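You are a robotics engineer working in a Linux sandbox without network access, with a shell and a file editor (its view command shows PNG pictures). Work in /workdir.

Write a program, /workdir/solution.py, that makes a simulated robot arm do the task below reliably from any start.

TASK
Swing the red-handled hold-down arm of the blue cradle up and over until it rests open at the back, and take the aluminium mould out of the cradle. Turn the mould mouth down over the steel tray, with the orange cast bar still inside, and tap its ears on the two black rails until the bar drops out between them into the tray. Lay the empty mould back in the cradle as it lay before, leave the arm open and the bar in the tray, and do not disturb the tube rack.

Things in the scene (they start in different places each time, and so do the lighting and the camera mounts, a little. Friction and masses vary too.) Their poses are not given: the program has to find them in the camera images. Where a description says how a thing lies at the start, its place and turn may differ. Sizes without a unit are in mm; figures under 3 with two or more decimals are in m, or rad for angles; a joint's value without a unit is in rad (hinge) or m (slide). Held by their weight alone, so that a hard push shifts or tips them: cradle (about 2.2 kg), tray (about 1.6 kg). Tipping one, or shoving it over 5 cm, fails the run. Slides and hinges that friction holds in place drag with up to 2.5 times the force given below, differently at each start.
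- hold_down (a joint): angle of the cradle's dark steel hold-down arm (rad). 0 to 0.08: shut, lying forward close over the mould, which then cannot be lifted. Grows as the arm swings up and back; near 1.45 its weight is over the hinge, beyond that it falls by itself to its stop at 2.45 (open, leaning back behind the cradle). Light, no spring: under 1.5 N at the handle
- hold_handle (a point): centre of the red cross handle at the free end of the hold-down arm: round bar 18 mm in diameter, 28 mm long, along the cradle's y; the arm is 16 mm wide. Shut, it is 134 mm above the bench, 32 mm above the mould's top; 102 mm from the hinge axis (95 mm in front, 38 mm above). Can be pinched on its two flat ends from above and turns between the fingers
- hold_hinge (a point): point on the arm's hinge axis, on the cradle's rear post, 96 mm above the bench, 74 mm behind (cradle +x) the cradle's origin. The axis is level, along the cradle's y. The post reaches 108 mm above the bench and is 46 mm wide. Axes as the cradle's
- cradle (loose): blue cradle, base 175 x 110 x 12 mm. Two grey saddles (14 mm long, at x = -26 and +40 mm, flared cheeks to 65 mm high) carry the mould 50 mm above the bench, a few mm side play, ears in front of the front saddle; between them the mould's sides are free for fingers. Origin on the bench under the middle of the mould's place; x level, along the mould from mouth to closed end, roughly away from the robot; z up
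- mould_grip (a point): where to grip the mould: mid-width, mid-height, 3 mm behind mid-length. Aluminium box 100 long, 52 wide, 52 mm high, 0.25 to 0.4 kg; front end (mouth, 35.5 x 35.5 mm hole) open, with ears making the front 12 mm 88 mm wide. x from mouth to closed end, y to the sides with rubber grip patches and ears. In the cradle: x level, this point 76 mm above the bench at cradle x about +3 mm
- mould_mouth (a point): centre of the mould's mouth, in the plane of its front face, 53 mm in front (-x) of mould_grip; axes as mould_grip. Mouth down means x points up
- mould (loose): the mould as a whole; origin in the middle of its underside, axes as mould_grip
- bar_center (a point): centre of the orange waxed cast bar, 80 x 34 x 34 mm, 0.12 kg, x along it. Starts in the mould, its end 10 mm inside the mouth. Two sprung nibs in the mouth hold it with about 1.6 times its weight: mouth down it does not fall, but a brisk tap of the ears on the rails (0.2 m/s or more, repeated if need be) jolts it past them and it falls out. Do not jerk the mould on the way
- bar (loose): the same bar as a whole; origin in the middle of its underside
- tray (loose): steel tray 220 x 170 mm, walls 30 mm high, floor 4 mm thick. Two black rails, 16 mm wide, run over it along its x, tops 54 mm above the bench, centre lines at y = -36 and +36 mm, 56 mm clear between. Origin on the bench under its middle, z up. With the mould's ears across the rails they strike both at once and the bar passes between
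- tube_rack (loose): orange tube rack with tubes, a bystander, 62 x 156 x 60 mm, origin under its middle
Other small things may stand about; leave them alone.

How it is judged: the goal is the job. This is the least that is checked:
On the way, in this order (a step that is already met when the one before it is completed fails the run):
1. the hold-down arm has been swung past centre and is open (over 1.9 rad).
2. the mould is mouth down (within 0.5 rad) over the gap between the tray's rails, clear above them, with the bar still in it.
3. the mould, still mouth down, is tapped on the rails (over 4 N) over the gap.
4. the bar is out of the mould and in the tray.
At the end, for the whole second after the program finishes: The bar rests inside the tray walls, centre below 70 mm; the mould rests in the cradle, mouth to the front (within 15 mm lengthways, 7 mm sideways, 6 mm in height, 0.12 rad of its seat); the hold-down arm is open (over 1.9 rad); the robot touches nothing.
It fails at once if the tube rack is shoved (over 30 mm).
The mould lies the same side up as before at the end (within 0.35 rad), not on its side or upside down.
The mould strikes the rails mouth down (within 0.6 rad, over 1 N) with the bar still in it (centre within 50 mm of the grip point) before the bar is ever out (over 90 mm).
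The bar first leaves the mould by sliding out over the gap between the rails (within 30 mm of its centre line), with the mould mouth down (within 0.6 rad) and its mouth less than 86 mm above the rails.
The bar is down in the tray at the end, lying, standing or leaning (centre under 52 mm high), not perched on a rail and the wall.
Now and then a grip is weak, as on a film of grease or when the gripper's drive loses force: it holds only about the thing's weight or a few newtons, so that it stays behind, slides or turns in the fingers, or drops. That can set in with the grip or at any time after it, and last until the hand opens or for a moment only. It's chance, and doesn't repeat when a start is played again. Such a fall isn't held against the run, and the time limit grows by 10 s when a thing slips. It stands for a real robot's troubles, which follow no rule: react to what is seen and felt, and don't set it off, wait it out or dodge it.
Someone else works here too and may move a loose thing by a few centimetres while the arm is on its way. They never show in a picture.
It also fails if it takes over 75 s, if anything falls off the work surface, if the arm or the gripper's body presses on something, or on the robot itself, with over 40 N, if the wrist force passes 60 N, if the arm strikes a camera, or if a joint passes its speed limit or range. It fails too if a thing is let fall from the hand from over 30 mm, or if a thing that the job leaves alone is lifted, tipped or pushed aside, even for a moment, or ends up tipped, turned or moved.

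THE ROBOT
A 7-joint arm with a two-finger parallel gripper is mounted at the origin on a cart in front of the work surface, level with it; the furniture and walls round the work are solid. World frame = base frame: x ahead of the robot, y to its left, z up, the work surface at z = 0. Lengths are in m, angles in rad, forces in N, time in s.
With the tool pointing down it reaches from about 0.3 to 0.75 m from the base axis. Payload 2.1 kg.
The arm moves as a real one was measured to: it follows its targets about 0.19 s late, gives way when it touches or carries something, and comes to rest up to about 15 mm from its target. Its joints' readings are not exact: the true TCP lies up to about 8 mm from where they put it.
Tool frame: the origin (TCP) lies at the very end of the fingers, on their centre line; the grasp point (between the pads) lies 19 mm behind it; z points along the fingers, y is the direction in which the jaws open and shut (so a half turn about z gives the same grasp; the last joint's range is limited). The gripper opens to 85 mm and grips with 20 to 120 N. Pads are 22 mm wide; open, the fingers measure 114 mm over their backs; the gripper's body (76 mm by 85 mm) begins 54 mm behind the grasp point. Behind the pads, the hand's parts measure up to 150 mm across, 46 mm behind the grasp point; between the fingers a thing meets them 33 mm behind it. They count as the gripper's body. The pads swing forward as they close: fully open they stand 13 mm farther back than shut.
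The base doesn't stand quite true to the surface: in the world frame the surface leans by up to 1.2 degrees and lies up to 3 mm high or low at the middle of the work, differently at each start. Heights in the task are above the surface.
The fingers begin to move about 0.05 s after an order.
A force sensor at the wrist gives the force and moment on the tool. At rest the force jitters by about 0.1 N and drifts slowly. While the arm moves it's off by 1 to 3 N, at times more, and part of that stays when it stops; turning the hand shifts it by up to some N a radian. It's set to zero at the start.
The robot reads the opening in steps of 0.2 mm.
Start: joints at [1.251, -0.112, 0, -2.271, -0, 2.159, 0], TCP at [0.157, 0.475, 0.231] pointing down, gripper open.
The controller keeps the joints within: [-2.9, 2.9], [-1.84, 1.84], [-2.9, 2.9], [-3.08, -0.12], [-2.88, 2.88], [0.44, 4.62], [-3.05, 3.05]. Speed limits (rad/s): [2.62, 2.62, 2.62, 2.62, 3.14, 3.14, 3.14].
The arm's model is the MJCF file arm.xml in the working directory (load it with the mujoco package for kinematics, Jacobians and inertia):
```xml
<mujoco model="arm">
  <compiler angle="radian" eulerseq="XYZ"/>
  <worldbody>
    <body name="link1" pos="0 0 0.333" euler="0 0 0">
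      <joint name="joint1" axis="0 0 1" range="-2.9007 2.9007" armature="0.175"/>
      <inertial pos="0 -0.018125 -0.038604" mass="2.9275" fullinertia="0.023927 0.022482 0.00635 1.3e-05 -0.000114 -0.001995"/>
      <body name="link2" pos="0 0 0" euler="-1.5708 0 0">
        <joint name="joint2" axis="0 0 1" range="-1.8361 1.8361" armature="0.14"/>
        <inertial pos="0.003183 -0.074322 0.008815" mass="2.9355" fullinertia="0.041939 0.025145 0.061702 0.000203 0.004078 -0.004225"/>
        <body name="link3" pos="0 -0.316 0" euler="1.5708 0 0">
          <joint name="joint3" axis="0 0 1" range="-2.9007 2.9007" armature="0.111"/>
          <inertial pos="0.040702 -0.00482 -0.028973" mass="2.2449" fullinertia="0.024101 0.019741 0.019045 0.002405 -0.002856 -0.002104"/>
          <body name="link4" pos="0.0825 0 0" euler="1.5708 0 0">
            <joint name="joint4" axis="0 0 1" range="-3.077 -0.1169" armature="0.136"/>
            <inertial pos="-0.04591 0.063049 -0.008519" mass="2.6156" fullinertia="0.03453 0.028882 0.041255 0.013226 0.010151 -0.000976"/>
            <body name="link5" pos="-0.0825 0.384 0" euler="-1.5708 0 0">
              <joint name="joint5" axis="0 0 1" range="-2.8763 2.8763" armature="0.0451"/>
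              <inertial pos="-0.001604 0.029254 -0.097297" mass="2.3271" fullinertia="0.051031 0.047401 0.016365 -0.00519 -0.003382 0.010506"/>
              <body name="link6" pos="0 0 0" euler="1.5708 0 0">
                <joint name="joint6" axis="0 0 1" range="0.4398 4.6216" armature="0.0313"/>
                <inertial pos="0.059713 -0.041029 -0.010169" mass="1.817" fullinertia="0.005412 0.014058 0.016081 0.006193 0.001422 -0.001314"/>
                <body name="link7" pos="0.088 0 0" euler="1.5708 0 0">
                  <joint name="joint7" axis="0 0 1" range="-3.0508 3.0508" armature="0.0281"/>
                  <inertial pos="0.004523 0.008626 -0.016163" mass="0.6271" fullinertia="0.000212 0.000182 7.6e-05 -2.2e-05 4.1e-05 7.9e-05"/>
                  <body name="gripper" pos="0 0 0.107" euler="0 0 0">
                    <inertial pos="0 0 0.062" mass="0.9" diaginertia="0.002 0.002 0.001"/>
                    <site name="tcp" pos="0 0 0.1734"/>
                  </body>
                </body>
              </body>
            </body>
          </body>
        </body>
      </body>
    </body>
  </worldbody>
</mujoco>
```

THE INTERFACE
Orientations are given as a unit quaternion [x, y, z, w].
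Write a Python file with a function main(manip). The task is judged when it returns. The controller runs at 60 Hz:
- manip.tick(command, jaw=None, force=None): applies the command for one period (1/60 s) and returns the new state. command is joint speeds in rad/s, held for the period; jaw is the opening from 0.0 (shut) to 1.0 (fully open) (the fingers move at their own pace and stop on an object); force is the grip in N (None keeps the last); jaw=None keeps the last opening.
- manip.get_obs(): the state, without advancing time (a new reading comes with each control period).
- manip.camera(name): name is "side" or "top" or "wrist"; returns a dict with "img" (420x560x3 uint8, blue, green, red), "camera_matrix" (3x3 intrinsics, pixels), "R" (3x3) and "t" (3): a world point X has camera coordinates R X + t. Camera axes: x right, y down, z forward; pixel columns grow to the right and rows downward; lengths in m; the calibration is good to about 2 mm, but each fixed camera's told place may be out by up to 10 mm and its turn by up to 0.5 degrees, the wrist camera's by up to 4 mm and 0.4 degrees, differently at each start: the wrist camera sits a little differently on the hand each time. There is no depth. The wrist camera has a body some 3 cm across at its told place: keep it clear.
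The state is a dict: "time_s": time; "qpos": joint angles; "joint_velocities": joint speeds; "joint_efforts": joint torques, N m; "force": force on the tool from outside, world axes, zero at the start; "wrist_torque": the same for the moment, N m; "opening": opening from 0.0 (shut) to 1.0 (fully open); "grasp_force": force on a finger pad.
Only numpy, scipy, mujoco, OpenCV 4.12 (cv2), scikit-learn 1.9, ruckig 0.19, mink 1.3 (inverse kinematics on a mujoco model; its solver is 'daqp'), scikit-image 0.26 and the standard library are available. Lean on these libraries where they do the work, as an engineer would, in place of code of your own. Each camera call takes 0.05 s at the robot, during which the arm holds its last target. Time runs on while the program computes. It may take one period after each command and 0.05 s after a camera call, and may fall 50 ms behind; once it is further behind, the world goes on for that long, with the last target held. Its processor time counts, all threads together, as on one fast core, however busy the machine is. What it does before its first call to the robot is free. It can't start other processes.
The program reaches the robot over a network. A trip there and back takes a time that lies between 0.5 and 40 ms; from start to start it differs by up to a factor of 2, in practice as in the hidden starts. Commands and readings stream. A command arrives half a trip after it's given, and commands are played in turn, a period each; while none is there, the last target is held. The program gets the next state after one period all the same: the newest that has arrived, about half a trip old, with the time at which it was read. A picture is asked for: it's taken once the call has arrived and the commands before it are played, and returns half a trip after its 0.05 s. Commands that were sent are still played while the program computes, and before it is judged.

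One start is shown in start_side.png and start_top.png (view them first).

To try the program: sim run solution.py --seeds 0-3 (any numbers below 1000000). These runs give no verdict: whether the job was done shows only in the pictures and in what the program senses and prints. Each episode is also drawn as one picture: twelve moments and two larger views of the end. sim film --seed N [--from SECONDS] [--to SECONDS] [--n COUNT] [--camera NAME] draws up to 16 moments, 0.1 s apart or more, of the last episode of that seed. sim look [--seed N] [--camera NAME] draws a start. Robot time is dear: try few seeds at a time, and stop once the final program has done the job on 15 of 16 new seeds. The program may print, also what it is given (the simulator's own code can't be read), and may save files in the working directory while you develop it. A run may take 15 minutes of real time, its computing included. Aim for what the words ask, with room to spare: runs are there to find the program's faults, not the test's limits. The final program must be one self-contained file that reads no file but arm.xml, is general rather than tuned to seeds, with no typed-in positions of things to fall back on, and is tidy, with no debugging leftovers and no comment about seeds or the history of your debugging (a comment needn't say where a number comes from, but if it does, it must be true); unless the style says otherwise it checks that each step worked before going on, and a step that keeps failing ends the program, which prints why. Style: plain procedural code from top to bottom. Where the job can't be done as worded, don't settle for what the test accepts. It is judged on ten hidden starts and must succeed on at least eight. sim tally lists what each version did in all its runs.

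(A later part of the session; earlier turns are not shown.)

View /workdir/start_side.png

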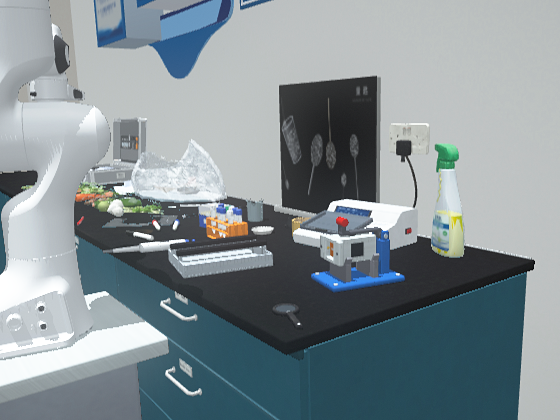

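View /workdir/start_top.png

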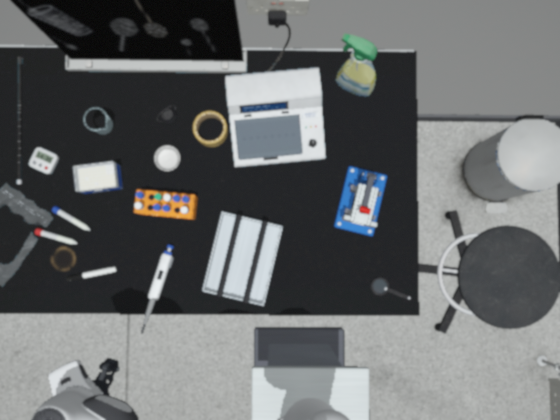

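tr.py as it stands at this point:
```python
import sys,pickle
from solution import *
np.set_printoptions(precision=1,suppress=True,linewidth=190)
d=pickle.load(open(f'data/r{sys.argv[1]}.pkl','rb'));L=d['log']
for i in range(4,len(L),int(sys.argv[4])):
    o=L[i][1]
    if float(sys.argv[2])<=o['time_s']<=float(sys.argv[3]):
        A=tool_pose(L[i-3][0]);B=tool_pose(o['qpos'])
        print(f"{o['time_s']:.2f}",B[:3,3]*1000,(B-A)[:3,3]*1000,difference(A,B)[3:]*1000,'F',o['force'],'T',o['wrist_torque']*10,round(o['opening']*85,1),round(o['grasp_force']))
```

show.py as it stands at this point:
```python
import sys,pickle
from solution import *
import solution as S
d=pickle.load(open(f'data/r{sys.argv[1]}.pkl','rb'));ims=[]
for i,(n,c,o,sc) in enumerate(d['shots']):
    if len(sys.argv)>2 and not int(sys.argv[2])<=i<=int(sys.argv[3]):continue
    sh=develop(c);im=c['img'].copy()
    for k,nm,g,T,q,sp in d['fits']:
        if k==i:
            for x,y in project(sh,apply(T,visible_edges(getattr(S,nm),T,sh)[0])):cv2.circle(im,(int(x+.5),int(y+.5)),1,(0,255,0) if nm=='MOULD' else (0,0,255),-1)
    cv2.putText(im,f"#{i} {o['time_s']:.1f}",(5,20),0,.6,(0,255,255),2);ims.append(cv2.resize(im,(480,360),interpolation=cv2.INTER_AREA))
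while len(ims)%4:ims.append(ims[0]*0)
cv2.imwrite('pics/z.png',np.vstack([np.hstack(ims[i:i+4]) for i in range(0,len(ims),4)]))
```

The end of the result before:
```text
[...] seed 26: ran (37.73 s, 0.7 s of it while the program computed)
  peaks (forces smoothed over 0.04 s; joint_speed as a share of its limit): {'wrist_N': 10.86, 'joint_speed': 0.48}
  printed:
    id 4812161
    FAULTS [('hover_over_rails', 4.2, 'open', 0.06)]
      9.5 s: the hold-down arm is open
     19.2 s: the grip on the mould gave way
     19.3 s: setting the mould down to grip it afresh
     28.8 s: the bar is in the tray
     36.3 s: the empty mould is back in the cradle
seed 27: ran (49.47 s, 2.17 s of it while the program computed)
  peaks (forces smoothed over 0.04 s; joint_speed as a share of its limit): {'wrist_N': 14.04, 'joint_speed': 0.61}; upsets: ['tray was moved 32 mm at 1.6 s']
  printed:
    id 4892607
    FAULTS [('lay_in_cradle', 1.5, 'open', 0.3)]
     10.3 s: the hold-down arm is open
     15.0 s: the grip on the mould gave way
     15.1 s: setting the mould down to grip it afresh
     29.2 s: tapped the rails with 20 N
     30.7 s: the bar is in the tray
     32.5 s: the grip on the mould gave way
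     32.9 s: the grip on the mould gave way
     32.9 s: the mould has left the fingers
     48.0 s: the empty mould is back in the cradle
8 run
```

```bash
cd /workdir; python3 tr.py 9407783 13.9 15.3 4; echo; python3 tr.py 2219262 13.5 15.3 5; echo; python3 tr.py 4892607 14.3 15.8 5; echo; python3 tr.py 9443417 21.3 22.3 15; echo;  python3 tr.py 4812161 18.7 24 8; python3 show.py 4812161 11 22
```

View /workdir/pics/z.png

```text
13.91 [558.3 -40.4  69.1] [-0.1  0.1  0.7] [-2.3  1.8  0.4] F [-0.5  0.6  1.6] T [-0.1 -3.5  0.4] 51.9 23
13.97 [558.7 -40.4  69.4] [0.3 0.1 1. ] [-2.7  2.6  0.5] F [-4.3 -0.2 -1.1] T [-0.4 -0.   0.9] 50.9 84
14.04 [559.6 -40.4  69.4] [1.2 0.1 1. ] [-3.3  5.6  0.5] F [0.8 0.7 3.8] T [-0.3 -2.4  0.1] 50.9 85
14.11 [559.6 -40.4  69.4] [1.2 0.1 1.1] [-3.4  5.6  0.8] F [-0.2  0.7  2.4] T [ 0.3 -2.4 -0.1] 50.9 85
14.18 [559.6 -40.4  69.4] [1.2 0.1 1.1] [-3.4  5.6  1. ] F [0.1 0.8 2.8] T [ 0.2 -2.7  0. ] 50.9 85
14.24 [559.6 -40.4  69.4] [1.2 0.1 1. ] [-3.4  5.6  1. ] F [0.  0.7 2.6] T [-0.1 -2.6  0.1] 50.9 85
14.31 [559.6 -40.7  69.4] [ 1.2 -0.2  1. ] [-4.3  5.6  1.2] F [-0.3  0.5  0.7] T [ 0.1 -5.3  0.3] 50.9 86
14.38 [559.6 -40.7  69.5] [ 1.2 -0.2  0. ] [-4.4  5.7  1.2] F [-0.7  0.3 -3.2] T [ 0.9 -8.7  0.3] 51.3 48
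14.44 [559.6 -40.7  69.8] [ 1.3 -0.2 -1.7] [-4.4  5.9  1.2] F [ 0.1  0.6 -3.6] T [ 0.9 -9.4  0.3] 51.3 41
14.51 [558.8 -40.7  71.1] [ 0.4 -0.2 -2. ] [-4.1  3.1  1.3] F [ 0.2  0.8 -3. ] T [ 0.7 -9.2  0.2] 51.3 40
14.57 [558.  -40.7  72.6] [-0.4 -0.2 -1.5] [-3.9  0.8  1.5] F [-0.4  0.8 -4.1] T [ 0.8 -9.8  0.2] 50.7 88
14.64 [557.6 -40.7  73.5] [-0.8 -0.2 -0.9] [-3.8 -0.5  1.6] F [ 0.1  0.3 -3.8] T [ 1.1 -9.7  0.3] 50.7 88
14.71 [557.5 -40.7  73.8] [-0.9 -0.2 -0.7] [-3.7 -0.9  1.6] F [-0.4  0.5 -4. ] T [ 1.1 -9.8  0.2] 50.7 88
14.95 [557.4 -40.7  73.8] [-1.  -0.2 -0.7] [-3.7 -1.   1.6] F [-0.4  0.4 -4.1] T [  1.2 -10.    0.1] 50.7 88
15.02 [557.4 -40.7  73.9] [-1.  -0.2 -1. ] [-3.7 -0.9  1.6] F [-0.3  0.6 -4.5] T [  1.2 -10.2   0.2] 50.7 88
15.08 [557.4 -40.7  74.6] [-1.  -0.2 -2.1] [-3.7 -0.8  1.7] F [-0.5  0.8 -4.7] T [  1.1 -10.4   0.1] 50.7 88
15.15 [557.3 -40.8  77. ] [-1.1 -0.3 -3.3] [-3.8 -1.2  1.9] F [-0.   1.1 -5.6] T [  1.2 -10.5   0.1] 50.7 88
15.22 [557.5 -40.9  81.7] [-0.9 -0.4 -4.3] [-3.8 -1.9  2.5] F [ 0.1  0.3 -5.5] T [  1.2 -10.4   0.1] 50.7 88
15.28 [558.1 -41.1  88.8] [-0.3 -0.6 -4.9] [-4.  -2.1  3.4] F [ 0.1  0.7 -5.5] T [  1.2 -10.4   0.2] 50.7 88

13.53 [551.5 110.3  70.9] [-0.6  0.1  0.5] [ 2.6 -0.2  0.2] F [-0.4  1.5  1.3] T [ 3.3 -4.6 -1.4] 58.7 0
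13.61 [552.2 112.7  71.3] [0.  2.5 1. ] [ 7.3  1.9 -0.8] F [ 0.2  0.2 -1. ] T [-2.4 -8.6  0.6] 51.9 22
13.69 [552.2 112.9  71.2] [0.1 2.7 0.9] [ 7.2  2.1 -1.1] F [-0.4 -0.1  1.5] T [-2.5 -3.8  0.5] 51.9 23
13.78 [553.1 113.   72. ] [0.9 2.8 1.7] [ 8.1  4.5 -1.1] F [ 0.8  1.3 -1.3] T [  3.1 -10.7  -1.9] 50.7 84
13.86 [553.2 113.1  72. ] [1.  2.9 1.6] [ 8.2  4.9 -1.1] F [0.7 0.5 2.3] T [-1.  -5.1 -0.3] 50.7 85
13.94 [553.2 113.1  71.9] [1.  2.9 1.6] [ 8.2  4.8 -1.1] F [0.4 0.5 0.6] T [-0.7 -6.6 -0.4] 51.1 56
14.03 [553.2 113.1  71.9] [1.  2.9 1.6] [ 8.2  4.8 -1. ] F [0.4 0.6 0.6] T [-0.2 -6.4 -0.4] 51.1 54
14.11 [553.2 113.1  71.9] [1.  2.9 1.6] [ 8.2  4.8 -1.1] F [0.2 0.5 0.5] T [-0.5 -6.5 -0.3] 51.1 54
14.19 [553.2 113.1  71.9] [1.  2.9 1.5] [ 8.2  4.8 -1.1] F [0.2 0.6 0.2] T [-0.6 -6.5 -0.2] 51.1 54
14.28 [553.2 113.1  71.9] [1.  2.9 1.5] [ 8.2  4.8 -1.1] F [0.2 0.5 0.3] T [-0.7 -6.4 -0.2] 51.1 54
14.54 [553.2 113.1  71.9] [1.  2.9 1.6] [ 8.2  4.8 -1.1] F [0.2 0.5 0.3] T [-0.5 -6.3 -0.3] 51.1 53
14.62 [553.2 113.1  71.9] [1.  2.9 2. ] [ 8.2  4.8 -1.1] F [0.2 0.6 0.2] T [-0.6 -6.5 -0.3] 51.1 53
14.71 [553.1 113.1  71.7] [0.9 2.9 5.3] [ 8.2  4.5 -1. ] F [0.9 1.  4.2] T [ 0.6 -3.8 -1. ] 51.1 53
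14.79 [553.2 113.1  71.8] [1.  2.9 8.3] [ 8.2  4.7 -1. ] F [0.1 1.1 2.7] T [ 0.2 -3.6 -0.8] 51.1 53
14.88 [553.2 113.1  71.8] [1.  2.9 8.5] [ 8.2  4.8 -1.1] F [-0.3  1.   0.6] T [ 0.6 -4.8 -0.9] 51.1 53
14.96 [553.2 113.1  71.8] [1.  2.9 8.5] [ 8.2  4.8 -1.1] F [-0.3  1.1  0.9] T [ 0.7 -4.6 -1. ] 51.1 53
15.04 [553.2 113.1  71.7] [1.  2.9 8.4] [ 8.2  4.6 -1. ] F [0.3 1.  4.3] T [ 0.6 -2.1 -1. ] 51.1 53
15.12 [553.2 113.1  71.7] [1.  2.9 8.3] [ 8.2  4.5 -1. ] F [0.2 1.1 4.4] T [ 0.3 -1.8 -0.9] 51.1 53
15.21 [552.6 113.   70.2] [0.4 2.8 6.9] [ 7.8  2.7 -0.7] F [-0.2  0.1  0.8] T [-0.1 -5.5 -0.1] 61.8 0
15.29 [551.9 112.8  67.4] [-0.3  2.6  4. ] [ 7.2  0.  -0.3] F [-0.2  0.4  0.1] T [-0.3 -5.6  0.1] 73.3 0

14.36 [ 604.1 -187.2   69. ] [ 0.2 -0.2  0.5] [-1.8  1.5  0.4] F [-2.2 -1.1 -0.8] T [-3.1 -4.2  0.9] 51.5 24
14.44 [ 604.1 -187.1   69. ] [ 0.2 -0.2  0.5] [-1.8  1.5  0.8] F [-0.6 -0.7  2. ] T [-1.8 -3.5  0.5] 51.5 24
14.53 [ 604.8 -187.3   69.4] [ 0.9 -0.3  0.9] [-2.5  3.9  1.1] F [-1.3 -0.6  2.8] T [-1.9 -2.   0.4] 50.9 86
14.61 [ 604.8 -187.3   69.3] [ 0.9 -0.3  0.8] [-2.5  3.8  1.3] F [-0.9 -0.7 -0.3] T [-2.4 -5.7  0.5] 51.5 24
14.69 [ 604.8 -187.3   69.3] [ 0.9 -0.3  0.8] [-2.5  3.8  1.3] F [-1.  -0.7 -0.1] T [-2.2 -5.9  0.3] 51.5 21
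14.78 [ 604.8 -187.3   69.3] [ 0.9 -0.3  0.8] [-2.5  3.8  1.3] F [-0.9 -0.6 -0.1] T [-2.4 -5.7  0.4] 51.5 21
14.86 [ 604.8 -187.3   69.3] [ 0.9 -0.3  0.8] [-2.5  3.8  1.3] F [-1.  -0.7 -0.6] T [-2.3 -6.2  0.5] 51.5 21
14.94 [ 604.8 -187.3   69.3] [ 0.9 -0.3  0.8] [-2.5  3.8  1.3] F [-1.  -0.7 -0.7] T [-2.3 -6.2  0.5] 51.5 21
15.03 [ 604.8 -187.3   69.3] [ 0.9 -0.3  0.8] [-2.5  3.8  1.3] F [-1.1 -0.7 -0.7] T [-2.3 -6.3  0.3] 51.5 21
15.30 [ 604.8 -187.3   69.3] [ 0.9 -0.3  0.8] [-2.5  3.8  1.3] F [-1.  -0.5 -0.7] T [-2.4 -6.4  0.3] 51.5 21
15.38 [ 604.8 -187.3   69.3] [ 0.9 -0.3  2.2] [-2.5  3.8  1.4] F [-1.  -0.7 -0.1] T [-2.1 -5.7  0.3] 51.5 21
15.47 [ 604.7 -187.3   69.1] [ 0.8 -0.3  6.1] [-2.4  3.5  1.4] F [-0.4 -0.6  1.7] T [-2.  -4.8  0.3] 51.5 20
15.55 [ 604.8 -187.3   69.2] [ 0.9 -0.3  7.7] [-2.4  3.6  1.4] F [-1.1 -0.6 -0.6] T [-2.2 -6.2  0.4] 51.5 20
15.63 [ 604.8 -187.3   69.2] [ 0.9 -0.3  7.7] [-2.4  3.7  1.4] F [-1.  -0.5 -0.6] T [-2.  -6.4  0.3] 51.5 20
15.72 [ 604.8 -187.3   69.2] [ 0.9 -0.3  7.7] [-2.4  3.7  1.4] F [-0.8 -0.6 -0.6] T [-2.  -6.3  0.3] 51.5 20
15.80 [ 604.7 -187.3   68.9] [ 0.8 -0.3  7.4] [-2.4  3.5  1.4] F [-1.  -0.5  2.3] T [-1.7 -3.5  0.2] 51.5 21

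21.46 [ 536.7 -135.1  152.3] [-1.3  0.5 11.1] [ 0.2  1.4 -0.1] F [-0.7  0.1 -0.8] T [ 4.3 17.9 -0.3] 50.7 84
21.71 [ 542.9 -136.9  103.3] [ 4.9 -1.4 21.2] [-1.4 53.5  3.7] F [-2.4  0.5  6.6] T [ 2.5 -7.   0. ] 50.7 85
21.96 [ 543.8 -137.1  103.3] [ 5.8 -1.5 21.6] [-2.  62.1  3. ] F [-0.9 -0.8  2.4] T [ 3.7  7.8 -0.1] 50.7 84
22.26 [ 543.8 -137.1  103.3] [ 5.8 -1.5 20.9] [-2.1 62.2  3. ] F [-1.  -0.7  2.4] T [ 3.8  7.6 -0.1] 50.7 84

18.72 [502.6 -85.  157.8] [-1.9 -1.   2.1] [ -1.2 -11.1   1.7] F [-0.7  0.2 -4.9] T [ 3.  13.9 -0.2] 50.7 84
18.85 [506.2 -86.5 159.5] [-2.3 -1.7  2.7] [-2.4 -8.   1.7] F [-0.1 -0.6 -4.9] T [ 3.4 15.8 -0.1] 50.7 84
18.98 [510.1 -87.6 161.5] [-2.  -2.   3.8] [-3.  -3.4  1.5] F [-0.5  0.6 -0.3] T [ 2.8 10.7 -0.2] 52.9 0
19.12 [512.8 -87.9 162.5] [-1.3 -1.9  3.7] [-3.   1.1  1.1] F [ 0.3 -0.5 -4.2] T [ 4.2 18.  -0.1] 50.5 85
19.25 [513.3 -87.6 162.8] [-1.1 -1.4  3.5] [-2.6  9.4  0.6] F [ 0.2 -0.3 -3.3] T [ 4.2 16.3  0.2] 50.5 85
19.59 [513.4 -87.1 162.8] [-1.  -0.9  3.4] [-1.8  9.2  0.1] F [ 0.1 -0.1 -2.7] T [ 4.  16.3  0.3] 50.5 85
19.73 [514.9 -87.3 166.6] [-2.2 -0.6 -0.4] [ -1.4 -17.   -0.4] F [ 0.3 -0.3 -4.7] T [ 4.4 19.2  0.1] 50.5 85
19.86 [518.7 -87.9 180.2] [-2.5 -0.5  2.1] [-1.6 -4.8 -1.2] F [ 0.7 -1.8 -3.5] T [ 4.3 17.5  0. ] 50.5 85
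19.99 [520.4 -88.1 183.4] [-1.3 -0.6  3.8] [-1.6  9.2 -1.5] F [ 0.4 -0.1 -2.7] T [ 4.3 18.   0.1] 50.5 85
20.12 [521.5 -88.1 183.8] [-0.2 -0.6  4.2] [-1.3 10.7 -1.6] F [ 0.   0.  -2.3] T [ 4.2 17.8  0.2] 50.5 85
20.37 [522.8 -87.5 183. ] [ 1.1 -0.   3.4] [ 0.  10.4 -2.3] F [ 0.2 -0.3 -2. ] T [ 4.4 16.5  0.5] 50.5 85
20.50 [523.  -86.5 182.3] [ 1.2 -1.5  1.9] [-1.7  4.2 -2.6] F [-0.3 -1.5 -1.7] T [ 3.2 16.3 -0.9] 50.5 85
20.63 [523.8 -77.6 182.1] [ 1.6 -2.9 -1.4] [-3.4 -9.5 -3.3] F [ 0.3  0.8 -3.4] T [ 3.9 19.   0. ] 50.5 85
20.77 [523.4 -70.7 182. ] [ 1.2  1.5 -2.2] [ 2.5 -8.5 -1.3] F [ 0.3  0.3 -2.8] T [ 4.4 17.7  0.8] 50.5 85
20.90 [522.9 -71.  182.1] [ 0.7  1.3 -2.1] [ 1.4 -7.8  0.1] F [ 0.6 -0.5 -2.6] T [ 3.8 17.5 -0.2] 50.5 85
21.03 [522.6 -71.1 182.8] [ 0.4  1.2 -1.4] [ 1.  -5.   0.7] F [ 0.6 -0.4 -2.5] T [ 3.8 17.5  0. ] 50.5 85
21.22 [522.3 -71.  183.5] [ 0.   1.2 -0.6] [ 1.  -2.2  0.9] F [ 0.3 -0.2 -2.7] T [ 3.6 17.6 -0. ] 50.5 85
21.35 [522.1 -71.  183.2] [-0.1  1.2  0.2] [ 1.  -1.8  0.9] F [ 0.4 -0.1 -2.4] T [ 3.6 17.5 -0.1] 50.5 85
21.48 [521.4 -70.9 181. ] [-0.9  1.3  1.1] [ 0.8 -2.   1. ] F [ 0.5 -0.3 -2.7] T [ 3.6 17.5 -0.1] 50.5 85
21.62 [521.3 -70.9 176.5] [-1.   1.3  2.2] [ 0.5 -1.6  1.2] F [-0.  -0.4 -2.3] T [ 3.7 17.4 -0. ] 50.5 85
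21.75 [521.8 -71.  169.7] [-0.5  1.3  3.1] [ 0.1 -0.8  1.3] F [ 0.7 -0.6 -2.3] T [ 3.6 17.5  0. ] 50.5 85
21.88 [522.1 -71.  161. ] [-0.3  1.3  3.6] [-0.5 -0.4  1.3] F [ 0.7  0.1 -2.3] T [ 3.6 17.4  0. ] 50.5 85
22.02 [522.2 -70.7 151.2] [-0.2  1.6  3.8] [-0.2 -0.4  1.2] F [ 0.8 -0.2 -1.8] T [ 3.7 17.7  0.2] 50.5 85
22.15 [522.3 -70.7 141.4] [-0.2  1.7  3.7] [-0.1 -0.5  1. ] F [ 0.4  0.2 -2.7] T [ 3.7 17.8 -0.1] 50.5 85
22.28 [522.3 -71.2 132.7] [-0.2  1.3  3.3] [-0.6 -0.6  0.8] F [-0.2 -0.2 -2.2] T [ 3.6 17.8  0. ] 50.5 85
22.42 [522.3 -71.6 125.7] [-0.2  0.9  2.7] [-1.1 -0.7  0.6] F [ 0.3  0.1 -2.5] T [ 3.8 17.6  0.1] 50.5 85
22.55 [522.8 -71.9 122.9] [0.3 0.6 4. ] [-1.2  5.3  1.3] F [-0.4 -0.2 -0.8] T [ 3.6 13.7  0.2] 50.5 86
22.68 [523.5 -72.  122.8] [0.9 0.4 5.7] [-1.  10.3  1.9] F [-0.2 -0.2 -0.9] T [ 3.6 13.8  0.1] 50.5 85
22.82 [523.7 -72.1 122.9] [1.2 0.4 6. ] [-0.9 10.9  1.9] F [-0.  -0.3 -1. ] T [ 3.8 14.9  0.2] 50.5 85
22.95 [523.7 -72.1 122.8] [1.2 0.4 5.9] [-0.9 10.8  1.9] F [ 0.  -0.3 -0.6] T [ 3.7 13.9  0.2] 50.5 85
23.08 [523.5 -72.1 122.4] [0.9 0.4 5.5] [-0.9 10.5  2.4] F [-0.4 -0.2  3.6] T [2.  3.4 0.1] 50.5 86
23.22 [522.7 -72.1 120.4] [0.1 0.4 3.6] [-1.1  7.   2.4] F [ 0.2 -0.4  0.6] T [ 2.4 10.9 -0.1] 63.5 0
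23.35 [521.  -71.9 116.4] [-1.5  0.6 -0.5] [-1.4 -0.7  2.3] F [ 0.  -0.5  0.2] T [ 2.5 11.1  0.1] 81.6 0
23.48 [520.3 -71.8 114.5] [-2.2  0.6 -2.4] [-1.5 -4.2  2.3] F [ 0.3 -0.2  0.4] T [ 2.6 11.1  0.1] 85.1 0
23.62 [520.4 -71.8 114.3] [-2.1  0.6 -2.8] [-1.5 -4.3  2.3] F [ 0.4 -0.2  0.4] T [ 2.4 11.  -0. ] 85.1 0
23.75 [521.2 -72.  117.9] [-1.3  0.5 -8. ] [-1.3 -3.6  2.4] F [ 0.7 -0.6 -1.5] T [ 2.7 11.9 -0. ] 85.1 0
23.88 [522.6 -72.2 135.2] [  0.1   0.3 -11.7] [-0.7 -8.1  2.9] F [ 0.3  0.5 -1.4] T [ 2.8 11.3  0.1] 85.1 0
```

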